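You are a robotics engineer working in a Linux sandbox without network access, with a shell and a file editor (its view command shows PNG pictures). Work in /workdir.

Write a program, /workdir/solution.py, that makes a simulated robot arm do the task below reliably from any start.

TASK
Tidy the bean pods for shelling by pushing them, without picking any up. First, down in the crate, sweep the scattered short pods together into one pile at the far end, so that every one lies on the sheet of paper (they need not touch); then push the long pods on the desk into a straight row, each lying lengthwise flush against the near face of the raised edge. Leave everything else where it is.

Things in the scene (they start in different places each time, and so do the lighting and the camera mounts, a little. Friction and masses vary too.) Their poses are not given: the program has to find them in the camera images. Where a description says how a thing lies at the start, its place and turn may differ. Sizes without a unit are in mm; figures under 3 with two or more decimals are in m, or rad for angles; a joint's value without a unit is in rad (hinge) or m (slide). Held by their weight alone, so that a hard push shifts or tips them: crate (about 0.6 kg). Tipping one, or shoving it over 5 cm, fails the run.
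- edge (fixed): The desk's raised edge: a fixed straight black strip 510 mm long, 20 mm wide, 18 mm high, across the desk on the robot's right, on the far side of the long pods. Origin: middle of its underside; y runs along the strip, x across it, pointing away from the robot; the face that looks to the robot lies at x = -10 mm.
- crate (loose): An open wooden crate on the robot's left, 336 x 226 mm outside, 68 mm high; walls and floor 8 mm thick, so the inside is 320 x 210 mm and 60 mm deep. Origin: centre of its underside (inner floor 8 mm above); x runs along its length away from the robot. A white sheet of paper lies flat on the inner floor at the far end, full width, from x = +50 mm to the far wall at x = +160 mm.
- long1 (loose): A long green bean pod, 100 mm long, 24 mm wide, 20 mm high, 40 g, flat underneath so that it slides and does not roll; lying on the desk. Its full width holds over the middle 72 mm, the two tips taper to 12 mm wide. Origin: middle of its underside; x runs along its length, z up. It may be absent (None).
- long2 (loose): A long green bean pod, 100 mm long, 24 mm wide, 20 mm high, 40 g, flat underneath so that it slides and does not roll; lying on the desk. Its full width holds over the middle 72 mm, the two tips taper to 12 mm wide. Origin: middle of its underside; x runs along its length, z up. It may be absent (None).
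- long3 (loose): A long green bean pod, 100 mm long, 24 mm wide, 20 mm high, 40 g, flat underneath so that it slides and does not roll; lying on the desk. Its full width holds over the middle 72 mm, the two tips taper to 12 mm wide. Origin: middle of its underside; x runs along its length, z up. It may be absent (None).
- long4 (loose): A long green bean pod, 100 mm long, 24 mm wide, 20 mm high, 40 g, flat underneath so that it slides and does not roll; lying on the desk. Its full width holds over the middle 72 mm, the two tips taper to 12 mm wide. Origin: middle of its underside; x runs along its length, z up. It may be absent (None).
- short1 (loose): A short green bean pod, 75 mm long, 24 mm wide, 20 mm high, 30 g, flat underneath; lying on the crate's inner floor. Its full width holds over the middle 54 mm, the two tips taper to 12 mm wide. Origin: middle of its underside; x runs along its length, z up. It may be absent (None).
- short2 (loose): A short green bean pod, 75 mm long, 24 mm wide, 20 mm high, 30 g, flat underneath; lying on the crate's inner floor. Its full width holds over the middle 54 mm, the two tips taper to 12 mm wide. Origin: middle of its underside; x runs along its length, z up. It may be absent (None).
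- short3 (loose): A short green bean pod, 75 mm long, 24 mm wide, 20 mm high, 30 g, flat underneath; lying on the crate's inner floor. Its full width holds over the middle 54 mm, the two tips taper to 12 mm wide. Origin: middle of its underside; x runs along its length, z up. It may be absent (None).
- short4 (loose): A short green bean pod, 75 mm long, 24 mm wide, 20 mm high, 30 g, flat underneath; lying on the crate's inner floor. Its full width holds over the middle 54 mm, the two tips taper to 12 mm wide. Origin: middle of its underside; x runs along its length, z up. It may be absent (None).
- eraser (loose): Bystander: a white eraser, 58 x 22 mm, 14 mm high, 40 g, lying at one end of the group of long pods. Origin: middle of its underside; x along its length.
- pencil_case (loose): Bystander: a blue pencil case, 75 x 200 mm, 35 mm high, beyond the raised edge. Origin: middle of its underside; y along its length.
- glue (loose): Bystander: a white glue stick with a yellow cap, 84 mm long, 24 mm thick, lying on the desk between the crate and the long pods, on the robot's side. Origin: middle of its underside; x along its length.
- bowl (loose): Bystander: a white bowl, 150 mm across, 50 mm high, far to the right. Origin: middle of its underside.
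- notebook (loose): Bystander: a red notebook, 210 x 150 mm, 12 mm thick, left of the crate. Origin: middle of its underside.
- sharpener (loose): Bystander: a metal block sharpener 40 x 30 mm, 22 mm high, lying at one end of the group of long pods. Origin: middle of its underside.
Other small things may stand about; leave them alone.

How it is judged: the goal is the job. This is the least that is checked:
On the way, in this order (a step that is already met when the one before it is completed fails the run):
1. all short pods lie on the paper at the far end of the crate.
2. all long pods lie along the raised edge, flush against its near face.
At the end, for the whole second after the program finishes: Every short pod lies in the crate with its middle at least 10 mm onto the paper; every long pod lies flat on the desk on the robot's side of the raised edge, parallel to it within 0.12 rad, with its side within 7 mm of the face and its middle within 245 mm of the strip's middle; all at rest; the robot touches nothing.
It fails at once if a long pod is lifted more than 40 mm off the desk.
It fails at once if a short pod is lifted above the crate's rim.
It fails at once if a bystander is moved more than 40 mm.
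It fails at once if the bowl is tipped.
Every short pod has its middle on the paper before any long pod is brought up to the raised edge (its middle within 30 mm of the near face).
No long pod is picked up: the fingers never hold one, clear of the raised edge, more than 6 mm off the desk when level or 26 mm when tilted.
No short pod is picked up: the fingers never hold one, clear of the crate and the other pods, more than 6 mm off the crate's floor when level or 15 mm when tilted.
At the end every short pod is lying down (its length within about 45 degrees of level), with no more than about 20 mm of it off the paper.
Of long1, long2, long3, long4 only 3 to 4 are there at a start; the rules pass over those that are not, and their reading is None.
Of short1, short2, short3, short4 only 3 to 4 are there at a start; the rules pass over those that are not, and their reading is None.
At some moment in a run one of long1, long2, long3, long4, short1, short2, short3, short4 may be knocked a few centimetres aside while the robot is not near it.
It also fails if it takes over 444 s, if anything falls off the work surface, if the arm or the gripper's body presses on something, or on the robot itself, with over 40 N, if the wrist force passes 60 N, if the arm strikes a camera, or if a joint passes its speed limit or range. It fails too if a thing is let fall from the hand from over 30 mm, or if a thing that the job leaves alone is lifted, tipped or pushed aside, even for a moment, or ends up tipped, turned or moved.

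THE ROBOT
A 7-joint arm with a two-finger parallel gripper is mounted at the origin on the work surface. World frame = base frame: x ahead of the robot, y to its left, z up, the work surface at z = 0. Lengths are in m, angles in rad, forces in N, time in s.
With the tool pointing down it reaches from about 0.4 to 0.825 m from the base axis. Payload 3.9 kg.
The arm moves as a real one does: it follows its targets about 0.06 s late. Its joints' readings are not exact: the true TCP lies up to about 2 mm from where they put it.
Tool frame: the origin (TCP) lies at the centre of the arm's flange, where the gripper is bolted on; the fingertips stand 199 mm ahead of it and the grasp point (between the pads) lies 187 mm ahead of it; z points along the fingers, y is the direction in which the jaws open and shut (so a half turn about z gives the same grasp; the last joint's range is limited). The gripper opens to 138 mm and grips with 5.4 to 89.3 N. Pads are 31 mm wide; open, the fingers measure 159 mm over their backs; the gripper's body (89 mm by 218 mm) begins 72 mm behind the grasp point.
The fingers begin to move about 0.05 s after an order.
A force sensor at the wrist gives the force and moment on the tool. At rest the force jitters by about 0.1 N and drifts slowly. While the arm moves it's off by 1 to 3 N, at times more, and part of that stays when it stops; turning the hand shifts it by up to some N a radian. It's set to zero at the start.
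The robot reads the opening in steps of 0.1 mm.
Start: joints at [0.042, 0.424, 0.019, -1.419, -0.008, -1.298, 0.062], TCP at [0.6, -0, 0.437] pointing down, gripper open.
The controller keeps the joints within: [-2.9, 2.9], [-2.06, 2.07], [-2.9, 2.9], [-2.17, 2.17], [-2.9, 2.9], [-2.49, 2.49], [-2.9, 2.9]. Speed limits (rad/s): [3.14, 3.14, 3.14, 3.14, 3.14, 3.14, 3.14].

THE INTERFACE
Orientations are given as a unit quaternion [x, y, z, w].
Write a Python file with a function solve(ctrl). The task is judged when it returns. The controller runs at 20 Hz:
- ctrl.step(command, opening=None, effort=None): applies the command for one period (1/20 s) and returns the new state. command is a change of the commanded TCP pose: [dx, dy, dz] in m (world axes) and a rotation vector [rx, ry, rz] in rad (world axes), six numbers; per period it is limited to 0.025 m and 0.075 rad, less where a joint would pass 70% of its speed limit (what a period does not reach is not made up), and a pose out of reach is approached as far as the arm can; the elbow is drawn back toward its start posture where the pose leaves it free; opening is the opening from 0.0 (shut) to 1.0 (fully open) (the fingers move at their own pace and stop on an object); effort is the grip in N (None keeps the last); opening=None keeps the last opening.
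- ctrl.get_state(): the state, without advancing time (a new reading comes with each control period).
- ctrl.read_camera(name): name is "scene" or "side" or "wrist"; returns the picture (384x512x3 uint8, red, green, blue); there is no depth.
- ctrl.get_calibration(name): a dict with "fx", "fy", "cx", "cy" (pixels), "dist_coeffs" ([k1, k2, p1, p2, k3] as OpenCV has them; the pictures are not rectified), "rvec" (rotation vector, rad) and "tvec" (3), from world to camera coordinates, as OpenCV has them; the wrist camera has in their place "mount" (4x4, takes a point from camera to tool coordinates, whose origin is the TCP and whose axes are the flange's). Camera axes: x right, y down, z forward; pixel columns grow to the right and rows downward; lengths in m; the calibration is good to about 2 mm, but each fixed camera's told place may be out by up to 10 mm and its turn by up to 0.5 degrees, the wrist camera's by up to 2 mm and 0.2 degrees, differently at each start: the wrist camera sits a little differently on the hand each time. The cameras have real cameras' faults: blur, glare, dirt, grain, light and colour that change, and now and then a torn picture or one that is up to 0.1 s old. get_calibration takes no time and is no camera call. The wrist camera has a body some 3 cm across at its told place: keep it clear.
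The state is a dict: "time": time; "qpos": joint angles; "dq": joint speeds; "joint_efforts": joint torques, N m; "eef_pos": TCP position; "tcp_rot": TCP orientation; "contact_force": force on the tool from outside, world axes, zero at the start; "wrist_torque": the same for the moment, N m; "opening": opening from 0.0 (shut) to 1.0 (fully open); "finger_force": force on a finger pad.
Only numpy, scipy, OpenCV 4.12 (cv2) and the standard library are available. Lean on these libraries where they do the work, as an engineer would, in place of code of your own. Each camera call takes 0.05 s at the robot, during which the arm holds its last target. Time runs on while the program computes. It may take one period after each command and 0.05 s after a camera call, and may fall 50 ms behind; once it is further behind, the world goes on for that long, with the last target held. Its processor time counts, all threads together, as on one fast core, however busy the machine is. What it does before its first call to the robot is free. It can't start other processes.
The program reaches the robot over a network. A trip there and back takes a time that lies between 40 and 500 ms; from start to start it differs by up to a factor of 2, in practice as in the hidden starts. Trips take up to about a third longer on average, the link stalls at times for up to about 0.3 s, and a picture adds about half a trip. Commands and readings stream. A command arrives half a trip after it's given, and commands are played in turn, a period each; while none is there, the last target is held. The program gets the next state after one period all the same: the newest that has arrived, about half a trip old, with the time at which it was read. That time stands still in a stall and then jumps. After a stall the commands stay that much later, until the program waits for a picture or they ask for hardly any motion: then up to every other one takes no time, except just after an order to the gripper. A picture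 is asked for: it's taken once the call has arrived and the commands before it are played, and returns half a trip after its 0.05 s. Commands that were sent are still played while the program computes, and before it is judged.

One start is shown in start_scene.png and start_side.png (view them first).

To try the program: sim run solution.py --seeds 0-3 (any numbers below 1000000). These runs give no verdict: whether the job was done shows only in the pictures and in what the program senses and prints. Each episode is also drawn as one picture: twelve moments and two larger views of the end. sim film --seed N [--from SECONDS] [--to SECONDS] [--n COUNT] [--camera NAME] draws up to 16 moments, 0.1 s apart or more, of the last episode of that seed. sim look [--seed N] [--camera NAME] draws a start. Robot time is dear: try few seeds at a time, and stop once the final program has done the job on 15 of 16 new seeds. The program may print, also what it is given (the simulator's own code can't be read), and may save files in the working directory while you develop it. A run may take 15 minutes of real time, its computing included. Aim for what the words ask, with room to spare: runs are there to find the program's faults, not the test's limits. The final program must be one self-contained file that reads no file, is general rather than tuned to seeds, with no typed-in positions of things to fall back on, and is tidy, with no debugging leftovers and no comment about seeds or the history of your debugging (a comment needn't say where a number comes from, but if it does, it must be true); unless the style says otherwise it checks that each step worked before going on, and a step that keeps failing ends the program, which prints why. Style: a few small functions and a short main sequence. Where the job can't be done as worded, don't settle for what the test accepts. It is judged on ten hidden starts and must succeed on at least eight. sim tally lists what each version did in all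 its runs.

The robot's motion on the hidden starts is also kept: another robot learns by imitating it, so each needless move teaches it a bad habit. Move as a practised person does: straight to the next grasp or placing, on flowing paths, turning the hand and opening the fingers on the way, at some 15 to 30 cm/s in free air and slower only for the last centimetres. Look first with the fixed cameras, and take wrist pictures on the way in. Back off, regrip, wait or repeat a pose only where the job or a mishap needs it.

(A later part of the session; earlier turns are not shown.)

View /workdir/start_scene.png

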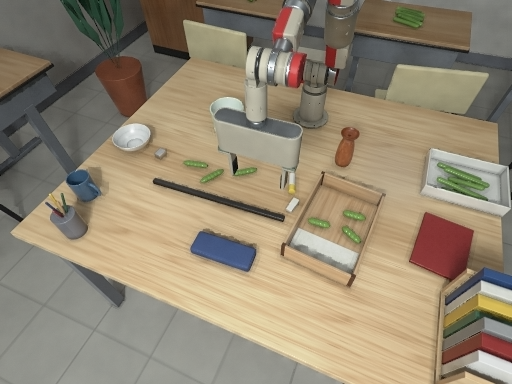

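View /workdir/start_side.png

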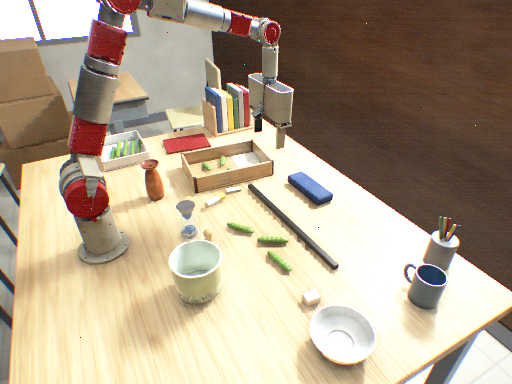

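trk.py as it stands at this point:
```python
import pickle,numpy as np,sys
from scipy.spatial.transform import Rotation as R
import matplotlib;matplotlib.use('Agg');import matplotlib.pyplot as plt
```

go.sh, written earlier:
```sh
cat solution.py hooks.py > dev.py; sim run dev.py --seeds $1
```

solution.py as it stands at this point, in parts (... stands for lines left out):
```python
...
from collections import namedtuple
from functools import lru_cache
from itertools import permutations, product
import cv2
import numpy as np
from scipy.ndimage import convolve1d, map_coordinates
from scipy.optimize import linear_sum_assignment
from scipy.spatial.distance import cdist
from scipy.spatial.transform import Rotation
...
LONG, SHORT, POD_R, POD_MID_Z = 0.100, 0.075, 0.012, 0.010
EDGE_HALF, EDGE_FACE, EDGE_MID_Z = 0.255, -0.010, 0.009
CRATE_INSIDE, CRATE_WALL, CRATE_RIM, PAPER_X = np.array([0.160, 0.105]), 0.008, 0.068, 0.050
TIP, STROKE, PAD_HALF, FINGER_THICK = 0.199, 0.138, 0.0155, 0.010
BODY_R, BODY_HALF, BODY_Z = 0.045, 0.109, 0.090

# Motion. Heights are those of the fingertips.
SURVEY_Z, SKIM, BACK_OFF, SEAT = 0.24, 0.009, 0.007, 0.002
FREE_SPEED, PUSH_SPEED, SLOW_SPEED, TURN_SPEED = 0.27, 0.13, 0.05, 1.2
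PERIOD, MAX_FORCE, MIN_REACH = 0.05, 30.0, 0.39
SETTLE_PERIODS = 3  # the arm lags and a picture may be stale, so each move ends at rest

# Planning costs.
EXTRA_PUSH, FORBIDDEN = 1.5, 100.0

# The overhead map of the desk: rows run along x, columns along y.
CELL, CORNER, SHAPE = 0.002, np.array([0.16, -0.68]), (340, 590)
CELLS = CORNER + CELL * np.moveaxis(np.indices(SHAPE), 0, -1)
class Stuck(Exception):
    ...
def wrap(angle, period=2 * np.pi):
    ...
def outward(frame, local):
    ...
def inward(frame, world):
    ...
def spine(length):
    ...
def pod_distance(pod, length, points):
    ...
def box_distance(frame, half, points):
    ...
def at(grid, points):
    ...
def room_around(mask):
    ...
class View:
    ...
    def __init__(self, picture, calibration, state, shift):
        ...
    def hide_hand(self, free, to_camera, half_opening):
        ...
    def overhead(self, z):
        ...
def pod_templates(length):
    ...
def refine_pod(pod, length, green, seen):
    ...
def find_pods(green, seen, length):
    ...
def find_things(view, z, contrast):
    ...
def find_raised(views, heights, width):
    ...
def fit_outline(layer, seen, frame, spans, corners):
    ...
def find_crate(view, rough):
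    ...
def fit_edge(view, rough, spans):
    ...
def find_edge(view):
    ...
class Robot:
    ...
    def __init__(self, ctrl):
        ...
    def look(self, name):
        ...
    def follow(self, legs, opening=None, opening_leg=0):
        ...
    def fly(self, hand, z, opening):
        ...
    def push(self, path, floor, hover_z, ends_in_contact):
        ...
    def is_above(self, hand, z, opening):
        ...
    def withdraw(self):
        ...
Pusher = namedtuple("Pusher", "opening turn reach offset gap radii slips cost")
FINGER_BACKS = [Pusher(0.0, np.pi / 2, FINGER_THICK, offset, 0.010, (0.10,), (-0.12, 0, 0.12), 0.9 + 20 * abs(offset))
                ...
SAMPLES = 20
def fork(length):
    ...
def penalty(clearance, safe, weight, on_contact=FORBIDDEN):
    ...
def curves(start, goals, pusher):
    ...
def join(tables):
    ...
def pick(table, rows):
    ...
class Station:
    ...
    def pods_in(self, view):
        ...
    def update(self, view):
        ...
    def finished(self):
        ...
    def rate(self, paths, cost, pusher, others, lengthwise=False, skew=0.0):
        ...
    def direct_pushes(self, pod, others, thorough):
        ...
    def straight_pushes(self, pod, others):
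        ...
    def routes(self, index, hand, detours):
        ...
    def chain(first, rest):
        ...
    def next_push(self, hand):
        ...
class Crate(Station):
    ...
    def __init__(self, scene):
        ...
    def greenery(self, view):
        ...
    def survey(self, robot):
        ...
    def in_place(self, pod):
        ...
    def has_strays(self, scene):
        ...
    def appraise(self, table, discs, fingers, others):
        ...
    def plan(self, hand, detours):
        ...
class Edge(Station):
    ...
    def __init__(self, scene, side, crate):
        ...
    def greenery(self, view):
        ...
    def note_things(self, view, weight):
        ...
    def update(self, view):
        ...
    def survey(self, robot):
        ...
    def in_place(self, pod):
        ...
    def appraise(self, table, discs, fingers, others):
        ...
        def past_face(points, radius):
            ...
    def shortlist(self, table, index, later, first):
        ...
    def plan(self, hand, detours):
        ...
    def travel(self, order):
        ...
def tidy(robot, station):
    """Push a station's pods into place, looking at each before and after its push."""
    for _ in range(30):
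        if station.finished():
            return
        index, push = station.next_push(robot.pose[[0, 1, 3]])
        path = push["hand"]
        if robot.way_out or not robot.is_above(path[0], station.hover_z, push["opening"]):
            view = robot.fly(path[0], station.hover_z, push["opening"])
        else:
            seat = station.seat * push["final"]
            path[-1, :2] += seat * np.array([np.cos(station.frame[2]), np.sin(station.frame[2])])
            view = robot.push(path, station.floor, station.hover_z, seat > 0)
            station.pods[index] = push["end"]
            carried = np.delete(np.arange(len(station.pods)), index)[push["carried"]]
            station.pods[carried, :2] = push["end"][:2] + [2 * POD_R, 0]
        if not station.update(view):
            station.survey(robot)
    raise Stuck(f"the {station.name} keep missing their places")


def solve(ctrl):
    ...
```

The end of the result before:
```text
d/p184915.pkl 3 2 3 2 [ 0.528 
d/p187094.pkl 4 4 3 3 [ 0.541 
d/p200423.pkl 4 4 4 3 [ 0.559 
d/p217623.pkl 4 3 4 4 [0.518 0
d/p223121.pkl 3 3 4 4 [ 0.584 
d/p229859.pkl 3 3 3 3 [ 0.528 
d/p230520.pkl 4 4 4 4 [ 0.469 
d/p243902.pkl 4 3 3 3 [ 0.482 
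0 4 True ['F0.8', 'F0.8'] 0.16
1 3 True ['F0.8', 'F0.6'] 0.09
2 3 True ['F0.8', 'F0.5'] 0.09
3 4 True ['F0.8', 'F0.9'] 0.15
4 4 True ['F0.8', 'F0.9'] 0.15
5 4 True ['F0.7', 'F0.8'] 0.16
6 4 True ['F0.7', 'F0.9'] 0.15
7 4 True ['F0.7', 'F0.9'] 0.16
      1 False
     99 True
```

```bash
cd /workdir; sed -i 's/for _ in range(30):/for _ in range(24):/' solution.py; sh go.sh 0-1
```

```text
seed 0: ran (35.88 s, 1.32 s of it while the program computed)
  peaks (forces smoothed over 0.04 s; joint_speed as a share of its limit): {'wrist_N': 7.9, 'joint_speed': 0.36}
  printed:
      3.1 look z0.25 short moved [18 15 17] n3 frame (552.4 298.6 0.02) 
      5.5 look z0.08 short moved [2 2 1] n3 frame (552.4 298.6 0.02) 
      8.6 PUSH F c0.9 turn 0.00 len 182 err(along,across,ang) (-3.4 -2.1 -0.03) now (100.1 49.8 -0.03) F [ 0. -0. -1.] n3 plan 0.12s 
     10.5 look z0.08 short moved [0 0 5] n3 frame (552.4 298.6 0.02) 
     13.4 PUSH F c0.5 turn 0.00 len 135 err(along,across,ang) (-10.1 1.5 0.01) now (113.5 -44.4 0.01) F [ 0.  0. -1.] n3 plan 0.03s 
     16.7 look z0.24 long  moved [ 2  4 11] n3 frame (544.8 -171.6 -0.10) 
     19.2 look z0.06 long  moved [4 4 0] n3 frame (544.8 -171.6 -0.10) 
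     21.8 PUSH F c0.2 turn 0.40 len 105 err(along,across,ang) (2.6 3.6 0.01) now (-20.3 177.5 -0.00) F [-6. -2.  4.] n3 plan 0.02s 
     24.0 look z0.06 long  moved [4 1 0] n3 frame (541.8 -171.4 -0.10) 
     26.7 PUSH F c0.2 turn 1.10 len 110 err(along,across,ang) (5.9 -1.0 -0.01) now (-22.5 50.4 -0.03) F [ 0.  0. -0.] n3 plan 0.02s 
     29.2 look z0.06 long  moved [ 0  0 22] n3 frame (544.6 -171.6 -0.07) 
     31.6 PUSH F c0.4 turn 0.00 len 76 err(along,across,ang) (-11.9 1.2 0.03) now (-23.3 -211.6 0.03) F [ 0.  0. -0.] n3 plan 0.00s 
     34.0 look z0.24 long  moved [1 1 4] n3 frame (546.5 -171.8 -0.08) 
    Done: 3 short pods on the paper, 3 long pods along the edge.
    d/r213202.pkl
seed 1: ran (58.23 s, 3.11 s of it while the program computed)
  peaks (forces smoothed over 0.04 s; joint_speed as a share of its limit): {'wrist_N': 5.86, 'joint_speed': 0.34}
  printed:
      2.6 look z0.25 short moved [ 8  6 11 11] n4 frame (541.1 251.2 -0.01) 
      5.1 look z0.08 short moved [1 2 1 1] n4 frame (541.1 251.2 -0.01) 
      8.2 PUSH F c0.9 turn -0.25 len 185 err(along,across,ang) (3.3 -2.8 -0.03) now (100.8 44.7 -0.03) F [-0.  1. -0.] n4 plan 0.16s 
     10.4 look z0.08 short moved [0 0 3 4] n4 frame (541.1 251.2 -0.01) 
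     13.7 PUSH F c1.1 turn 0.00 len 185 err(along,across,ang) (-8.3 -2.4 0.01) now (100.4 -53.5 0.01) F [ 1. -0. -0.] n4 plan 0.08s 
     16.8 look z0.24 long  moved [13  3  8] n3 frame (564.4 -245.9 -0.05) 
     19.2 look z0.06 long  moved [ 0 11  0] n3 frame (569.6 -246.1 -0.03) 
     22.1 PUSH F c0.2 turn 1.05 len 135 err(along,across,ang) (-0.7 -0.2 0.00) now (-20.5 -90.2 -0.00) F [-0.  1. -1.] n3 plan 0.04s 
     24.3 look z0.06 long  moved [0 5 3] n3 frame (567.9 -246.1 -0.03) 
     27.3 PUSH F c0.6 turn -0.41 len 128 err(along,across,ang) (4.0 0.9 0.00) now (-20.8 78.9 0.01) F [ 0. -0. -1.] n3 plan 0.03s 
     29.7 look z0.06 long  moved [0 6 0] n3 frame (565.6 -246.0 -0.03) 
     31.9 look z0.06 long  moved [6 0 0] n3 frame (565.6 -246.0 -0.03) 
     34.9 PUSH F c0.6 turn 0.73 len 154 err(along,across,ang) (1.5 1.0 -0.00) now (-20.4 204.7 -0.01) F [-4. -2.  1.] n3 plan 0.01s 
     36.6 look z0.06 long  moved [ 8  7 11] n3 frame (563.7 -246.0 -0.05) 
     38.3 PUSH F c0.0 turn -0.02 len 21 err(along,across,ang) (9.8 -1.5 0.01) now (-20.9 86.9 -0.01) F [ 0. -0. -0.] n3 plan 0.01s 
     40.4 look z0.24 long  moved [ 3 19 12] n3 frame (568.8 -246.2 -0.03) 
     42.7 look z0.06 long  moved [0 3 5] n3 frame (562.4 -246.1 -0.04) 
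     44.4 PUSH F c0.0 turn -0.00 len 19 err(along,across,ang) (-0.1 -0.7 0.01) now (-20.5 211.3 0.00) F [ 0. -0. -0.] n3 plan 0.00s 
     46.7 look z0.24 long  moved [1 2 2] n3 frame (566.4 -246.2 -0.03) 
     49.8 look z0.24 short moved [ 6  6  5 22] n4 frame (540.2 253.6 -0.02) 
     51.4 look z0.08 short moved [5 5 5 5] n4 frame (540.2 253.6 -0.02) 
     53.2 PUSH F c0.5 turn 0.01 len 35 err(along,across,ang) (-5.1 -0.4 -0.04) now (75.4 -1.4 -0.04) F [-0.  1. -0.] n4 plan 0.01s 
     56.4 look z0.24 long  moved [1 1 2] n3 frame (567.0 -246.2 -0.03) 
    Done: 4 short pods on the paper, 3 long pods along the edge.
    d/r187094.pkl
seed 0 drawn, picture: /workdir/pics/film_16_0.png
seed 1 drawn, picture: /workdir/pics/film_16_1.png
2 run
```

```bash
cd /workdir; python3 show.py d/r213202.pkl a.png 24;python3 show.py d/r187094.pkl b.png 24
```

View /workdir/a.png

View /workdir/b.png

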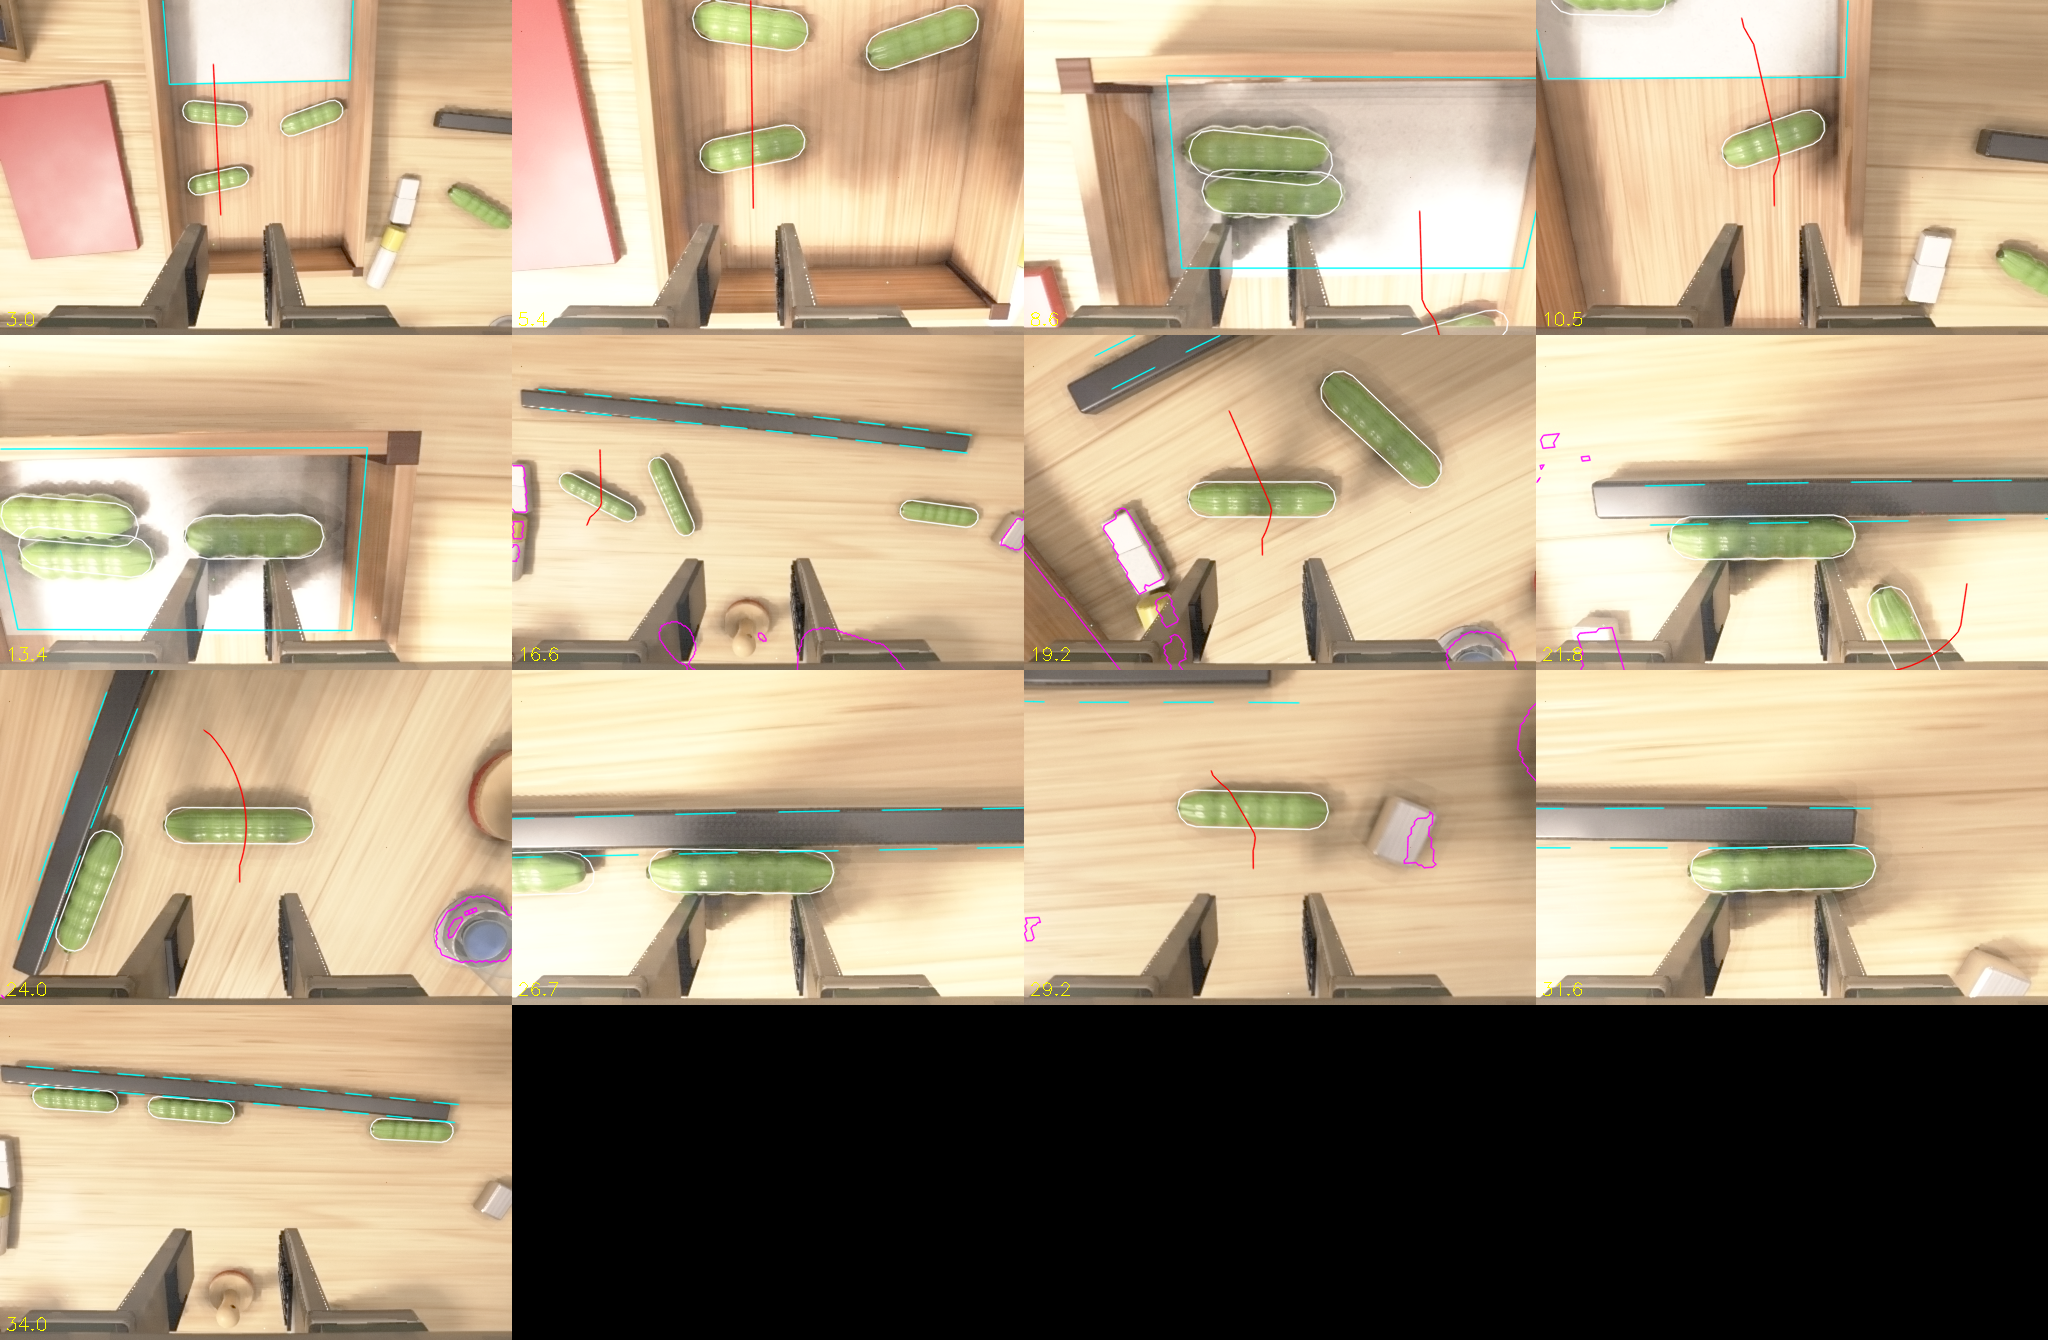

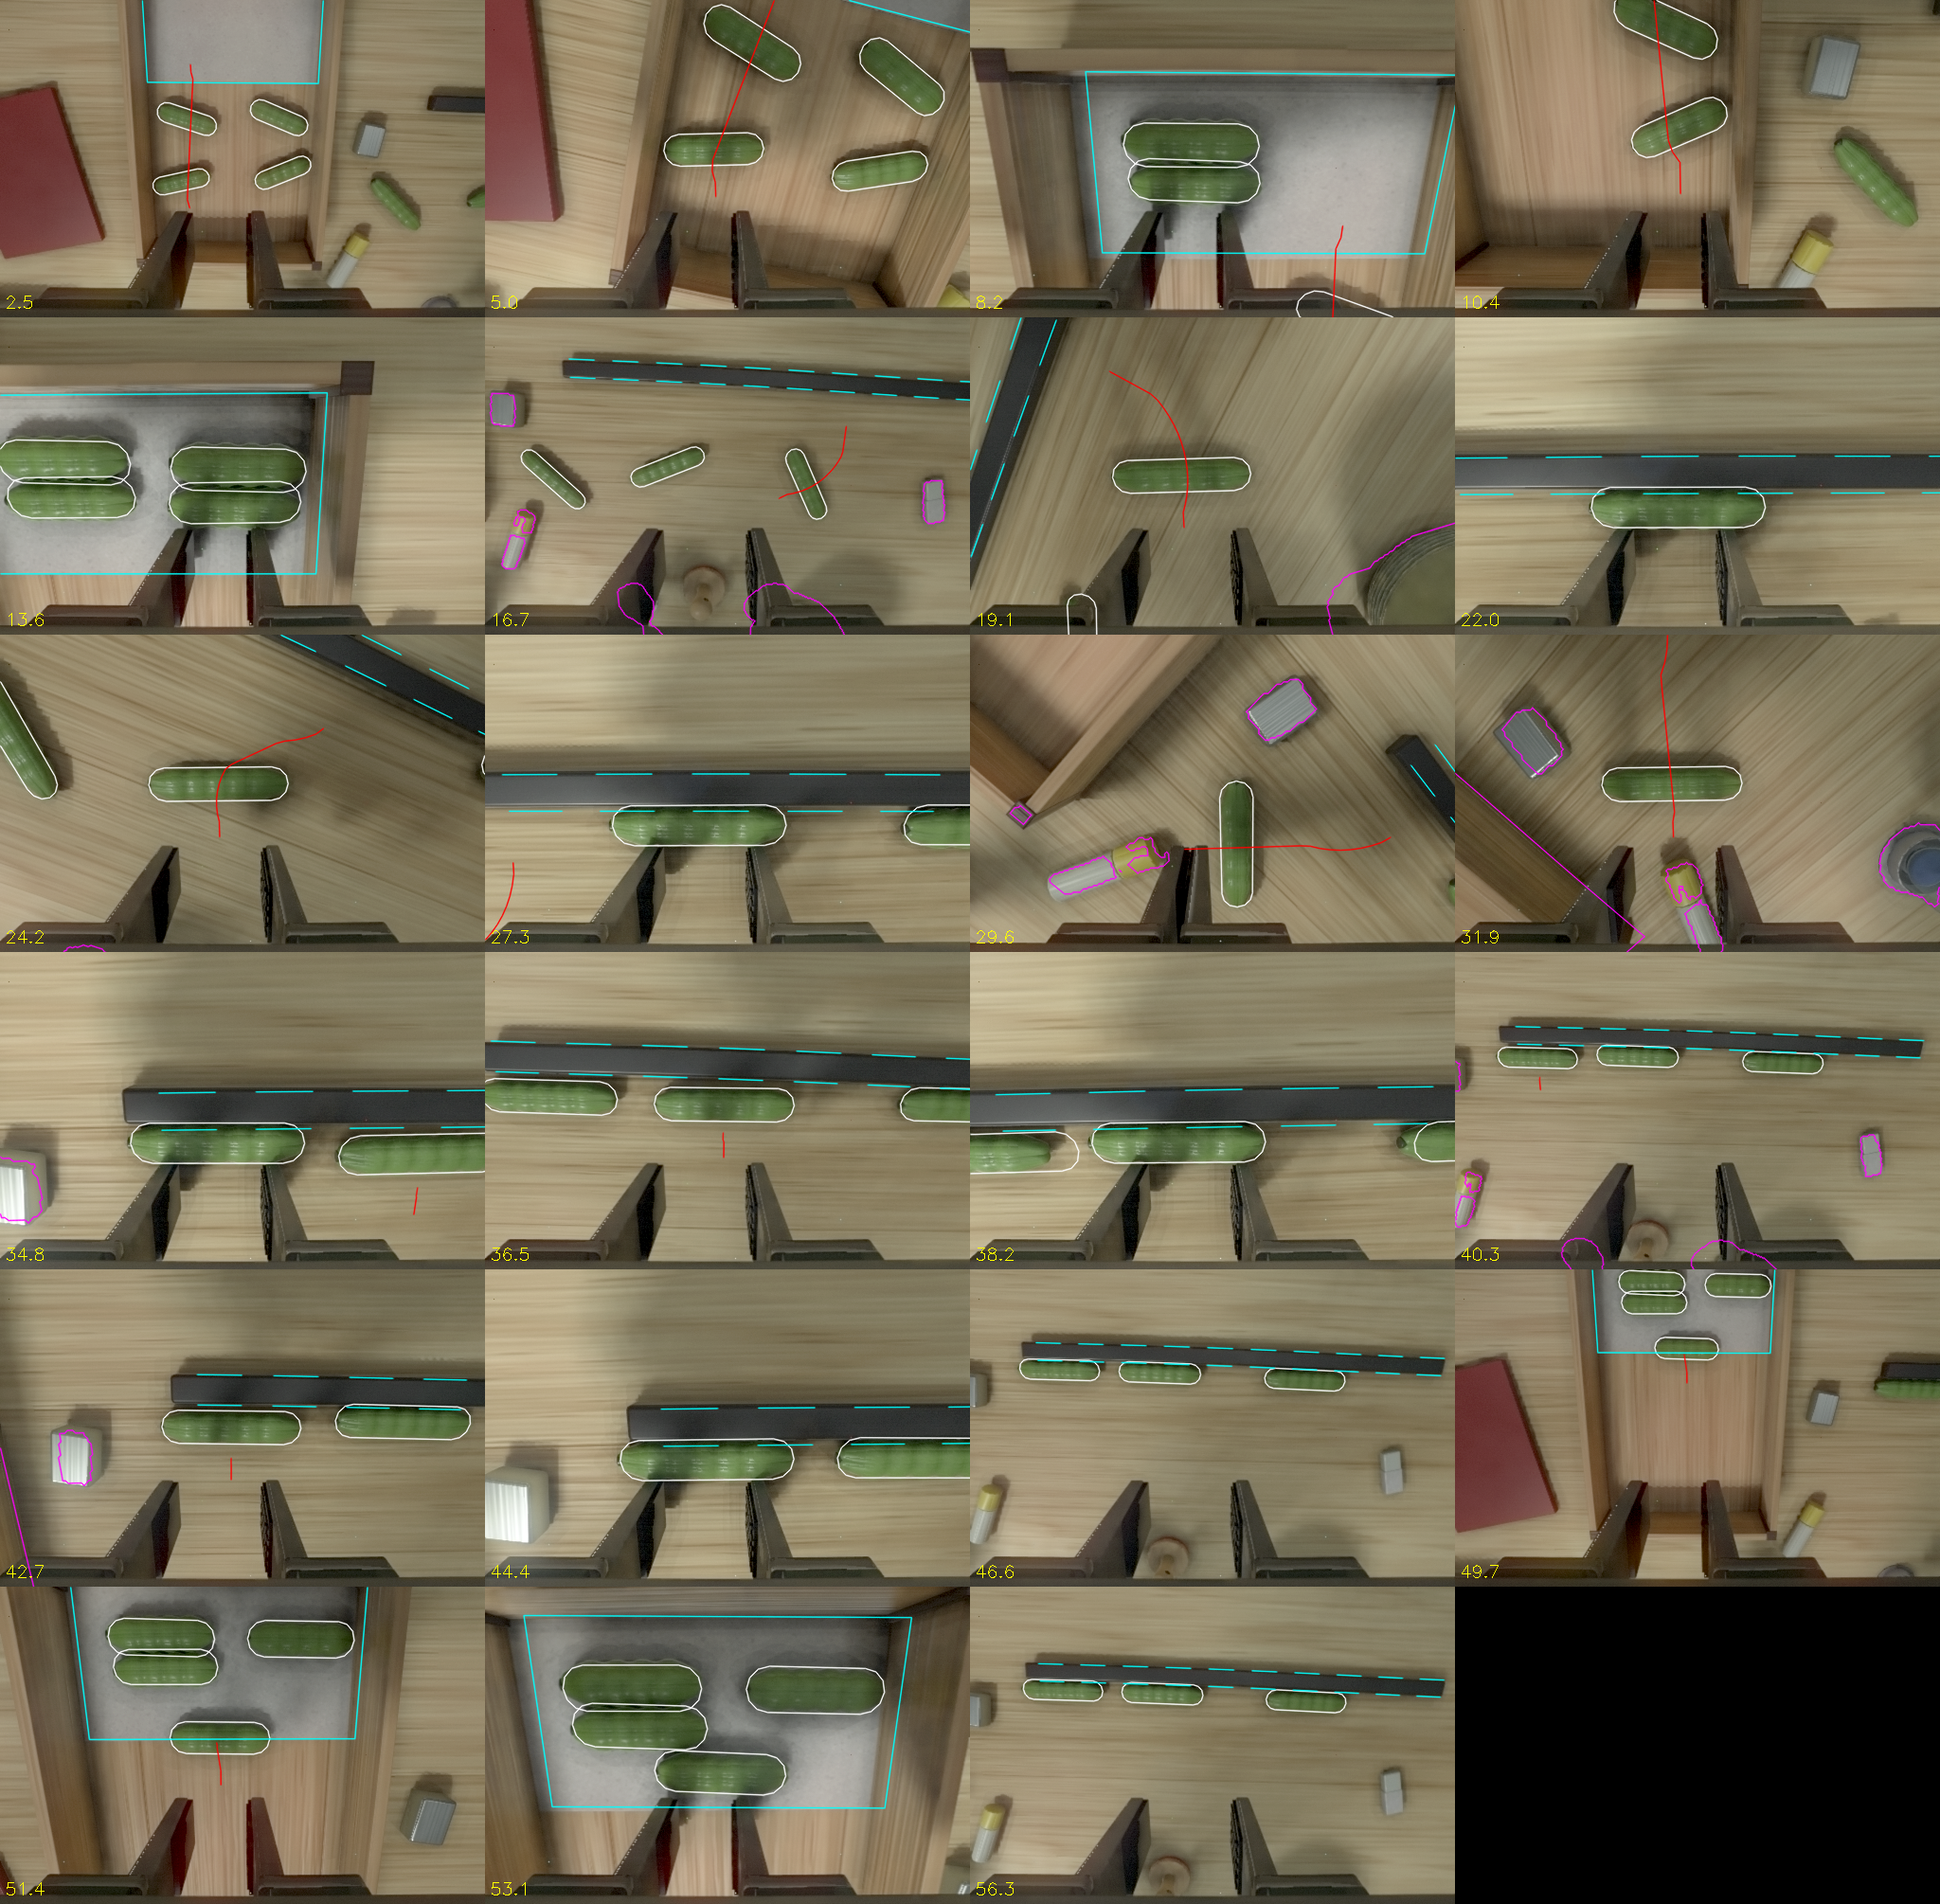

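```bash
cd /workdir; sed 's/SETTLE_PERIODS = 3/SETTLE_PERIODS = 18/' solution.py | cat - hooks.py > dev2.py; sim run dev2.py --seeds 0;  cat > trk.py <<'E'
import pickle,numpy as np,sys
from scipy.spatial.transform import Rotation as R
np.set_printoptions(suppress=True,precision=1,linewidth=250)
D=pickle.load(open(sys.argv[1],'rb'))
def rv(s):return (R.from_quat(s['tcp_rot'])*R.from_quat([1,0,0,0]).inv()).as_euler('zyx')
def v(s):return np.r_[s['eef_pos'],rv(s)[0]]*1e3
T=np.array([s['time'] for c,s in D['log']]);C=np.array([c for c,s in D['log']]);P=np.array([.6,0,.4372,0])+np.cumsum(C[:,[0,1,2,5]],0)
for n,im,s in D['pics']:
    if n!='wrist':continue
    k=np.searchsorted(T,s['time'])-1
    print('pic',s['time'],v(s)-P[k]*1e3)
    for a,nm in enumerate('xyzw'):print('   ',nm,np.array([v(D['log'][j][1])[a]-P[k,a]*1e3 for j in range(k-19,k+1)]))
E
python3 trk.py d/r213202.pkl
```

```text
seed 0: ran (46.15 s, 1.52 s of it while the program computed)
  peaks (forces smoothed over 0.04 s; joint_speed as a share of its limit): {'wrist_N': 8.14, 'joint_speed': 0.36}
  printed:
      3.8 look z0.25 short moved [15 12 14] n3 frame (550.7 301.9 0.02) 
      6.9 look z0.08 short moved [2 3 2] n3 frame (550.7 301.9 0.02) 
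     10.7 PUSH F c0.8 turn 0.00 len 180 err(along,across,ang) (-8.3 -5.6 -0.04) now (103.6 42.5 -0.04) F [ 0.  0. -1.] n3 plan 0.09s 
     13.4 look z0.08 short moved [0 0 3] n3 frame (550.7 301.9 0.02) 
     17.0 PUSH F c0.6 turn 0.00 len 132 err(along,across,ang) (-9.2 0.0 -0.00) now (115.0 -48.7 -0.00) F [ 0. -0. -0.] n3 plan 0.04s 
     21.0 look z0.24 long  moved [7 6 7] n3 frame (547.3 -169.8 -0.09) 
     24.3 look z0.06 long  moved [3 3 0] n3 frame (547.3 -169.8 -0.09) 
     27.9 PUSH F c0.2 turn 0.41 len 105 err(along,across,ang) (1.1 3.9 0.01) now (-20.0 175.1 0.00) F [-6. -2.  4.] n3 plan 0.04s 
     31.0 look z0.06 long  moved [7 2 0] n3 frame (545.6 -169.6 -0.08) 
     34.4 PUSH F c0.2 turn 1.11 len 111 err(along,across,ang) (0.1 -0.5 -0.00) now (-19.9 44.7 -0.00) F [-3.  1. -1.] n3 plan 0.02s 
     37.7 look z0.06 long  moved [0 0 3] n3 frame (544.2 -169.5 -0.08) 
     41.1 PUSH F c0.5 turn 0.00 len 94 err(along,across,ang) (5.9 -3.7 0.02) now (-18.4 -191.9 0.02) F [ 0.  0. -0.] n3 plan 0.01s 
     44.2 look z0.24 long  moved [3 5 1] n3 frame (545.6 -169.6 -0.09) 
    Done: 3 short pods on the paper, 3 long pods along the edge.
    d/r213202.pkl
seed 0 drawn, picture: /workdir/pics/film_17_0.png
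1 run
pic 3.7 [-0.   0.1  0.   0.2]
    x [ 5.   1.7 -1.5 -2.3 -2.6 -2.6 -2.5 -2.  -1.3 -0.6 -0.1  0.3  0.8  1.   1.2  1.3  1.3  1.2  1.1  0.9]
    y [-26.6 -16.3  -4.9  -0.8   1.3   2.6   3.1   2.7   1.7   0.8   0.   -0.6  -1.2  -1.5  -1.9  -2.   -2.   -1.9  -1.8  -1.5]
    z [0.4 0.6 0.8 1.  0.9 0.7 0.5 0.4 0.3 0.3 0.2 0.2 0.2 0.1 0.1 0.  0.  0.  0.  0. ]
    w [ 2.9  6.5  9.7  8.7  7.3  6.9  7.   5.7  3.5  1.2 -0.  -0.7 -1.9 -2.7 -3.4 -3.7 -3.9 -3.7 -3.4 -2.8]
pic 6.9083 [-0.4 -0.3 -0.4  0. ]
    x [10.8  6.7  3.   0.8 -0.3 -0.6 -0.4 -0.1  0.1  0.2  0.3  0.3  0.3  0.3  0.3  0.2  0.1  0.1  0.  -0.1]
    y [-0.8  1.2  2.9  3.8  4.   3.4  2.8  2.   1.3  0.8  0.5  0.2  0.1 -0.  -0.1 -0.1 -0.2 -0.2 -0.2 -0.2]
    z [30.8 20.7 11.6  6.3  3.5  1.7  1.3  1.2  1.1  0.9  0.9  0.8  0.7  0.4  0.3  0.2  0.1  0.  -0.  -0.1]
    w [ 4.3  6.   7.5  8.   7.7  6.4  4.9  3.1  1.1 -0.2 -0.4 -0.7 -0.8 -0.8 -0.7 -0.7 -0.6 -0.5 -0.4 -0.3]
pic 10.7083 [ 0.7 -0.6  0.1 -0.9]
    x [-14.6  -9.1  -4.2  -0.1   2.6   4.2   4.2   3.    2.1   1.2   0.1  -0.6  -1.4  -2.3  -2.7  -2.4  -1.8  -1.4  -1.   -0.7]
    y [-3.5 -3.7 -4.1 -4.8 -5.8 -7.6 -7.4 -5.2 -3.6 -2.  -0.2  1.   2.3  3.8  4.6  4.1  3.   2.4  1.6  1. ]
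    z [-0.7 -0.8 -0.9 -0.9 -0.7 -0.4 -0.3 -0.3 -0.3 -0.3 -0.3 -0.3 -0.3 -0.3 -0.4 -0.4 -0.3 -0.3 -0.3 -0.3]
    w [ -6.2  -6.7  -7.6  -9.1 -10.8 -12.6 -11.6  -8.3  -5.9  -3.2   0.    2.    4.3   6.6   7.5   7.    5.3   4.3   3.2   2.2]
pic 13.425 [ 0.  -0.3  0.8 -0.5]
    x [21.5 13.8  8.8  5.2  2.2  1.   0.1 -0.3 -0.6 -0.7 -0.9 -1.  -1.  -1.  -0.9 -0.7 -0.5 -0.4 -0.3 -0.2]
    y [29.  19.3 12.3  5.6  1.3  0.7  1.3  1.7  2.3  2.6  2.7  2.7  2.6  2.4  2.   1.5  1.1  0.7  0.5  0.3]
    z [2.1 2.3 2.3 2.5 2.5 2.2 1.5 1.2 1.1 1.  0.9 0.9 0.8 0.8 0.8 0.8 0.8 0.8 0.8 0.8]
    w [ 5.7  3.9  1.7 -1.3 -2.1 -0.7  1.3  2.4  3.7  4.5  4.7  4.7  4.8  4.5  3.8  2.9  2.2  1.5  1.   0.6]
pic 16.9667 [ 0.   0.2 -0.6  0.1]
    x [-9.7 -5.3 -2.1 -0.4  1.1  1.8  1.9  1.8  1.6  1.2  0.8  0.5  0.2 -0.1 -0.3 -0.5 -0.6 -0.7 -0.8 -0.8]
    y [-11.1  -9.4  -8.   -7.2  -6.3  -5.7  -5.4  -4.9  -4.1  -3.2  -2.3  -1.4  -0.7  -0.    0.4   0.8   1.1   1.3   1.4   1.5]
    z [-1.2 -1.2 -1.2 -1.3 -1.4 -1.3 -1.1 -0.8 -0.7 -0.7 -0.6 -0.6 -0.6 -0.6 -0.6 -0.5 -0.6 -0.6 -0.6 -0.6]
    w [126.8  89.2  54.8  31.8  12.8   1.   -2.3  -3.5  -3.4  -2.6  -1.8  -1.   -0.4   0.3   0.6   1.    1.2   1.2   1.1   1. ]
pic 20.9583 [ 0.7 -0.1  0.7  0.3]
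    x [11.2  5.7  2.1 -2.4 -4.7 -5.1 -4.3 -2.2 -0.1  1.9  2.8  1.7  0.7 -0.1 -0.7 -1.1 -0.7 -0.3  0.   0.3]
    y [36.6 23.4 14.2  3.1 -2.3 -4.3 -3.3 -0.2  2.9  6.3  6.9  4.7  2.7  0.8 -1.  -2.2 -1.6 -1.1 -0.7 -0.5]
    z [-12.3  -8.   -5.4  -2.6  -0.8   0.2   0.1   0.1  -0.1   0.1   0.1   0.1   0.3   0.    0.2   0.2   0.1   0.1  -0.    0.1]
    w [ 10.6   6.5   0.9  -8.8 -14.4 -11.9 -10.8  -4.3   3.1  11.6  15.8  12.    7.2   2.3  -1.7  -3.8  -3.3  -2.4  -1.4  -0.7]
pic 24.3 [ 0.  -0.7 -0.1 -1.6]
    x [2.8 1.8 1.  0.5 0.3 0.1 0.1 0.2 0.1 0.2 0.1 0.2 0.2 0.1 0.1 0.1 0.1 0.1 0.1 0.1]
    y [-20.6 -11.1  -3.6   1.6   2.5   3.7   3.9   2.9   2.1   1.4   1.    0.7   0.6   0.4   0.2   0.1   0.   -0.1  -0.1  -0.2]
    z [19.9 13.6  9.5  5.8  4.2  2.8  2.4  1.9  1.6  1.2  0.9  0.7  0.5  0.3  0.2  0.1  0.1  0.   0.  -0. ]
    w [42.2 29.7 25.2 17.1 12.   9.6  8.7  6.4  3.8  1.8  0.8  0.4  0.2  0.  -0.1 -0.3 -0.4 -0.5 -0.7 -0.8]
pic 27.8583 [-2.9 -1.9 -0.7  0.6]
    x [-5.9 -4.6 -3.8 -3.2 -3.1 -3.  -2.9 -2.9 -2.9 -2.9 -2.9 -3.  -3.  -3.  -3.  -3.  -3.  -3.  -3.  -3. ]
    y [-2.5 -2.4 -2.4 -2.3 -2.2 -2.1 -2.  -2.  -2.  -2.  -2.  -2.  -2.  -2.  -2.  -2.  -1.9 -1.9 -2.  -2. ]
    z [-0.8 -0.6 -0.7 -0.7 -0.7 -0.7 -0.7 -0.7 -0.7 -0.7 -0.7 -0.7 -0.7 -0.7 -0.7 -0.7 -0.7 -0.7 -0.7 -0.7]
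    w [-3.6 -8.6 -0.5  0.2  0.   0.5  0.6  0.6  0.5  0.6  0.6  0.6  0.6  0.6  0.6  0.6  0.6  0.6  0.6  0.6]
pic 30.9583 [-0.3 -1.1  0.2 -2.9]
    x [11.2  8.8  6.1  4.9  4.2  3.4  2.7  2.2  1.7  1.3  1.   0.7  0.7  0.7  0.7  0.2  0.1  0.   0.  -0.1]
    y [ 9.8  8.3  6.7  5.8  5.1  4.6  4.1  3.7  3.1  2.5  2.   1.5  1.4  1.4  1.4  0.1 -0.1 -0.2 -0.2 -0.4]
    z [0.5 0.5 0.4 0.4 0.4 0.3 0.2 0.1 0.1 0.1 0.1 0.1 0.1 0.1 0.1 0.1 0.1 0.1 0.1 0.1]
    w [120.1  83.3  43.6  24.8  14.8  10.7   8.6   7.5   6.    4.6   3.3   2.2   2.    2.    2.   -1.   -1.4  -1.6  -1.7  -2.2]
pic 34.4417 [-0.6  0.2 -0.2 -0.4]
    x [-10.   -7.7  -5.7  -4.2  -2.7  -1.8  -1.1  -0.8  -0.6  -0.4  -0.4  -0.4  -0.4  -0.5  -0.5  -0.5  -0.5  -0.5  -0.5  -0.5]
    y [-3.1 -3.7 -3.7 -3.6 -3.3 -2.6 -1.2 -0.3  0.4  1.   1.1  1.   1.   1.   0.9  0.8  0.6  0.5  0.5  0.4]
    z [-1.9 -1.8 -1.5 -1.2 -0.9 -0.8 -0.6 -0.6 -0.5 -0.3 -0.3 -0.3 -0.3 -0.3 -0.3 -0.3 -0.2 -0.2 -0.2 -0.2]
    w [-31.4 -17.9 -11.1  -8.   -5.1  -2.8  -3.6  -4.6  -2.3  -0.7  -0.2   0.1   0.2   0.3   0.3   0.3   0.2   0.1   0.1  -0. ]
pic 37.6667 [-0.5 -0.7  0.  -1.6]
    x [10.9  5.9  1.7 -2.8 -5.2 -4.3 -1.2  2.2  5.6  6.3  4.2  2.4 -0.  -0.6  0.2  1.1  2.   2.6  3.1  3.6]
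    y [25.6 13.9  5.1 -1.5 -4.5 -3.8 -1.   2.1  5.5  5.9  3.6  1.7 -0.5 -1.  -0.2  0.7  1.6  2.4  2.9  3.3]
    z [ 3.4  3.3  3.4  3.8  3.2  2.4  1.6  0.8  0.6  0.4  0.2  0.1 -0.1 -0.1 -0.2 -0.2 -0.1 -0.2 -0.1 -0.1]
    w [ 13.2   6.   -2.1  -9.3 -13.6 -11.   -3.    5.2  13.2  16.8  11.5   7.2   0.3  -1.2  -0.1   2.    3.8   5.7   7.1   8.2]
pic 41.0667 [-0.5 -0.9 -0.3 -2. ]
    x [-2.4 -0.7  1.3  2.1  2.1  2.   1.7  1.4  1.2  1.   0.7  0.5  0.3  0.1 -0.1 -0.2 -0.3 -0.4 -0.5 -0.6]
    y [ 3.2  4.4  5.3  5.2  4.5  3.6  2.7  2.2  1.9  1.5  1.1  0.8  0.6  0.3  0.1 -0.1 -0.3 -0.4 -0.5 -0.6]
    z [-1.2 -1.2 -1.2 -1.1 -1.  -0.7 -0.4 -0.3 -0.3 -0.3 -0.3 -0.2 -0.2 -0.2 -0.2 -0.2 -0.2 -0.2 -0.2 -0.2]
    w [61.7 40.8 24.4 16.1 11.   8.1  5.7  4.5  3.8  3.   2.1  1.3  0.6 -0.1 -0.7 -1.2 -1.8 -2.1 -2.7 -3.1]
pic 44.1667 [-0.2  0.1  0.3  0. ]
    x [-1.4 -1.7 -1.8 -1.8 -1.7 -1.2 -0.9 -0.6 -0.2 -0.   0.  -0.1 -0.3 -0.3 -0.4 -0.5 -0.5 -0.5 -0.6 -0.6]
    y [-22.  -13.6  -5.4  -3.   -1.4  -0.1   0.1   0.5   0.8   1.2   1.1   0.8   0.6   0.4   0.2   0.2   0.2   0.2   0.2   0.2]
    z [-17.6 -12.5  -6.5  -2.9  -1.2  -0.6  -0.5  -0.2  -0.    0.1   0.4   0.5   0.6   0.7   0.9   1.    1.    1.1   1.1   1.2]
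    w [-11.3  -4.7   1.1   0.4   0.7   1.4   1.7   2.3   3.2   3.9   3.8   3.    2.3   1.8   1.3   0.6   0.2  -0.2   0.    0. ]
```

```bash
cd /workdir; cat > probe3.py <<'E'
import numpy as np,pickle
def solve(ctrl):
    P=np.array([.6,0,.4372]);out=[]
    t=np.arange(20)+.5
    K={'box12':np.convolve(np.ones(11),np.ones(3)),'hann17':np.hanning(19)[1:-1],'gamma':(t*np.exp(-t/3.))[:18]*np.minimum(1,(18-t[:18])/5)}
    for name,k in K.items():
        k=k/k.sum()
        for g,v in(((.45,.33,.33),.27),((.61,.33,.33),.13),((.47,-.2,.42),.27),((.45,-.4,.33),.27),((.47,0,.33),.27)):
            d=np.array(g)-P;n=int(np.ceil(np.linalg.norm(d)/v/.05));w=np.r_[np.convolve(np.ones(n)/n,k),np.zeros(14)]
            S=[ctrl.step([*(d*x),0,0,0]) for x in w];P=P+d
            tang=np.array([-P[1],P[0],0])/np.hypot(*P[:2])
            print(name,g,np.round([(s['eef_pos']-P)@tang*1e3 for s in S[-15:]],1))
            out.append((name,w,d,S))
    pickle.dump(out,open('d/prof.pkl','wb'))
E
sim run probe3.py --seeds 1 | tr -d '\n' | sed 's/\]/]\n/g'; python3 - <<'E'
import pickle,numpy as np
np.set_printoptions(suppress=True,precision=2,linewidth=200)
o=pickle.load(open('/workdir/d/prof.pkl','rb'))
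for s in o[8][3][::2]:print(s['qpos'],s['dq'])
E
```

```text
seed 1: ran (44.2 s)  peaks (forces smoothed over 0.04 s; joint_speed as a share of its limit): {'wrist_N': 3.0, 'joint_speed': 0.19}  printed:    box12 (0.45, 0.33, 0.33) [-7.1 -3.2 -0.7  1.   2.   2.3  2.   1.3  0.5 -0.1 -0.6 -0.9 -1.  -1.     -0.8]
    box12 (0.61, 0.33, 0.33) [-4.9 -5.6 -4.2 -2.6 -1.3 -0.2  0.8  1.6  2.4  3.   3.5  3.9  4.2  4.      3.6]
    box12 (0.47, -0.2, 0.42) [ 4.8  2.5  0.2 -2.1 -3.7 -3.4 -2.3 -1.4 -0.6 -0.   0.3  0.5  0.5  0.4      0.4]
    box12 (0.45, -0.4, 0.33) [ 4.6  2.8  0.8 -0.8 -1.  -0.2  0.4  0.9  1.3  1.5  1.6  1.6  1.4  1.1      0.9]
    box12 (0.47, 0, 0.33) [-6.6 -2.6  0.   1.7  2.6  2.8  2.7  2.2  1.3  0.7  0.2 -0.  -0.1 -0.2     -0.2]
    hann17 (0.45, 0.33, 0.33) [-1.3  0.3  1.4  2.1  2.   1.2  0.5 -0.  -0.4 -0.6 -0.6 -0.5 -0.4 -0.3     -0.2]
    hann17 (0.61, 0.33, 0.33) [-5.6 -3.7 -2.  -0.6  0.7  1.9  3.   4.   4.3  3.5  2.7  2.1  1.5  1.1      0.7]
    hann17 (0.47, -0.2, 0.42) [ 0.1 -1.3 -2.5 -3.  -2.  -0.8  0.1  0.8  1.3  1.7  1.8  1.8  1.6  1.3      1. ]
    hann17 (0.45, -0.4, 0.33) [ 0.7 -0.3 -0.8 -0.4  0.3  0.8  1.1  1.3  1.3  1.3  1.1  0.9  0.7  0.5      0.4]
    hann17 (0.47, 0, 0.33) [-0.   1.5  2.3  2.7  2.7  2.   1.1  0.5  0.1 -0.1 -0.2 -0.2 -0.3 -0.3     -0.2]
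    gamma (0.45, 0.33, 0.33) [ 1.3  1.   0.5  0.1 -0.  -0.1 -0.1 -0.1 -0.1 -0.1 -0.1 -0.1 -0.  -0.     -0. ]
    gamma (0.61, 0.33, 0.33) [ 3.2  4.3  3.8  2.6  1.5  0.6 -0.3 -1.  -1.6 -2.1 -2.5 -2.8 -2.9 -2.3     -1.5]
    gamma (0.47, -0.2, 0.42) [2.2 1.5 1.  0.5 0.3 0.2 0.2 0.1 0.1 0.1 0.1 0.1 0.1 0.1 0. ]
    gamma (0.45, -0.4, 0.33) [ 4.8  4.1  3.3  2.5  1.8  1.3  0.9  0.6  0.4  0.2  0.1  0.  -0.  -0.     -0. ]
    gamma (0.47, 0, 0.33) [ 1.6  1.3  0.8  0.4  0.1 -0.1 -0.2 -0.2 -0.2 -0.2 -0.2 -0.2 -0.2 -0.2     -0.1]
seed 1 drawn, picture: /workdir/pics/film_18_1.png1 run[-0.24  0.29 -0.12 -1.67  0.04 -1.19 -0.37] [-0.03  0.    0.03 -0.   -0.01  0.    0.01]
[-0.24  0.29 -0.12 -1.67  0.04 -1.19 -0.37] [-0.03  0.    0.03 -0.   -0.01 -0.    0.01]
[-0.25  0.29 -0.12 -1.67  0.04 -1.19 -0.37] [-0.02 -0.    0.03 -0.   -0.01 -0.    0.01]
[-0.25  0.29 -0.11 -1.67  0.04 -1.19 -0.37] [-0.03 -0.    0.02  0.   -0.01  0.   -0.  ]
[-0.25  0.29 -0.11 -1.67  0.03 -1.19 -0.37] [-0.04  0.    0.01 -0.   -0.    0.01 -0.07]
[-0.26  0.29 -0.11 -1.67  0.04 -1.18 -0.38] [-0.14  0.07  0.   -0.   -0.03  0.05 -0.17]
[-0.28  0.3  -0.11 -1.67  0.03 -1.18 -0.4 ] [-0.23  0.12  0.01 -0.    0.01  0.11 -0.25]
[-0.31  0.32 -0.11 -1.67  0.04 -1.16 -0.43] [-0.32  0.19 -0.   -0.    0.02  0.15 -0.34]
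[-0.34  0.34 -0.11 -1.67  0.04 -1.15 -0.47] [-0.38  0.24 -0.01  0.06  0.04  0.1  -0.41]
[-0.38  0.36 -0.11 -1.66  0.04 -1.13 -0.51] [-0.42  0.27 -0.01  0.11  0.04  0.17 -0.43]
[-0.42  0.39 -0.11 -1.65  0.05 -1.12 -0.56] [-0.42  0.29  0.    0.14  0.03  0.16 -0.42]
[-0.47  0.42 -0.11 -1.63  0.05 -1.1  -0.6 ] [-0.42  0.3  -0.    0.17  0.02  0.16 -0.39]
[-0.51  0.45 -0.11 -1.61  0.05 -1.09 -0.63] [-0.4   0.28  0.02  0.18  0.    0.1  -0.33]
[-0.55  0.48 -0.11 -1.59  0.05 -1.08 -0.66] [-0.39  0.25  0.05  0.18  0.01  0.07 -0.28]
[-0.58  0.5  -0.11 -1.58  0.05 -1.07 -0.69] [-0.23  0.2  -0.05  0.16  0.05  0.05 -0.23]
[-0.6   0.52 -0.1  -1.56  0.05 -1.07 -0.7 ] [-0.1   0.12  0.09  0.12  0.01  0.04 -0.1 ]
[-0.61  0.52 -0.09 -1.55  0.05 -1.07 -0.71] [-0.07  0.05  0.04  0.06 -0.01  0.01 -0.05]
[-0.61  0.53 -0.09 -1.55  0.05 -1.07 -0.71] [-0.03  0.01  0.03  0.02  0.01 -0.    0.  ]
[-0.61  0.53 -0.09 -1.55  0.05 -1.07 -0.71] [-0.   -0.    0.03 -0.   -0.03  0.    0.01]
[-0.62  0.53 -0.08 -1.55  0.05 -1.07 -0.71] [-0.01 -0.    0.03  0.   -0.02  0.    0.03]
[-0.62  0.53 -0.08 -1.55  0.05 -1.07 -0.71] [-0.02  0.    0.03  0.   -0.02 -0.    0.02]
[-0.62  0.53 -0.08 -1.55  0.04 -1.07 -0.71] [-0.03  0.    0.03 -0.   -0.02  0.    0.02]
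[-0.62  0.53 -0.07 -1.55  0.04 -1.07 -0.71] [-0.02  0.    0.03  0.   -0.02  0.    0.01]
[-0.62  0.53 -0.07 -1.55  0.04 -1.07 -0.71] [-0.02 -0.    0.03 -0.   -0.02  0.    0.02]
```

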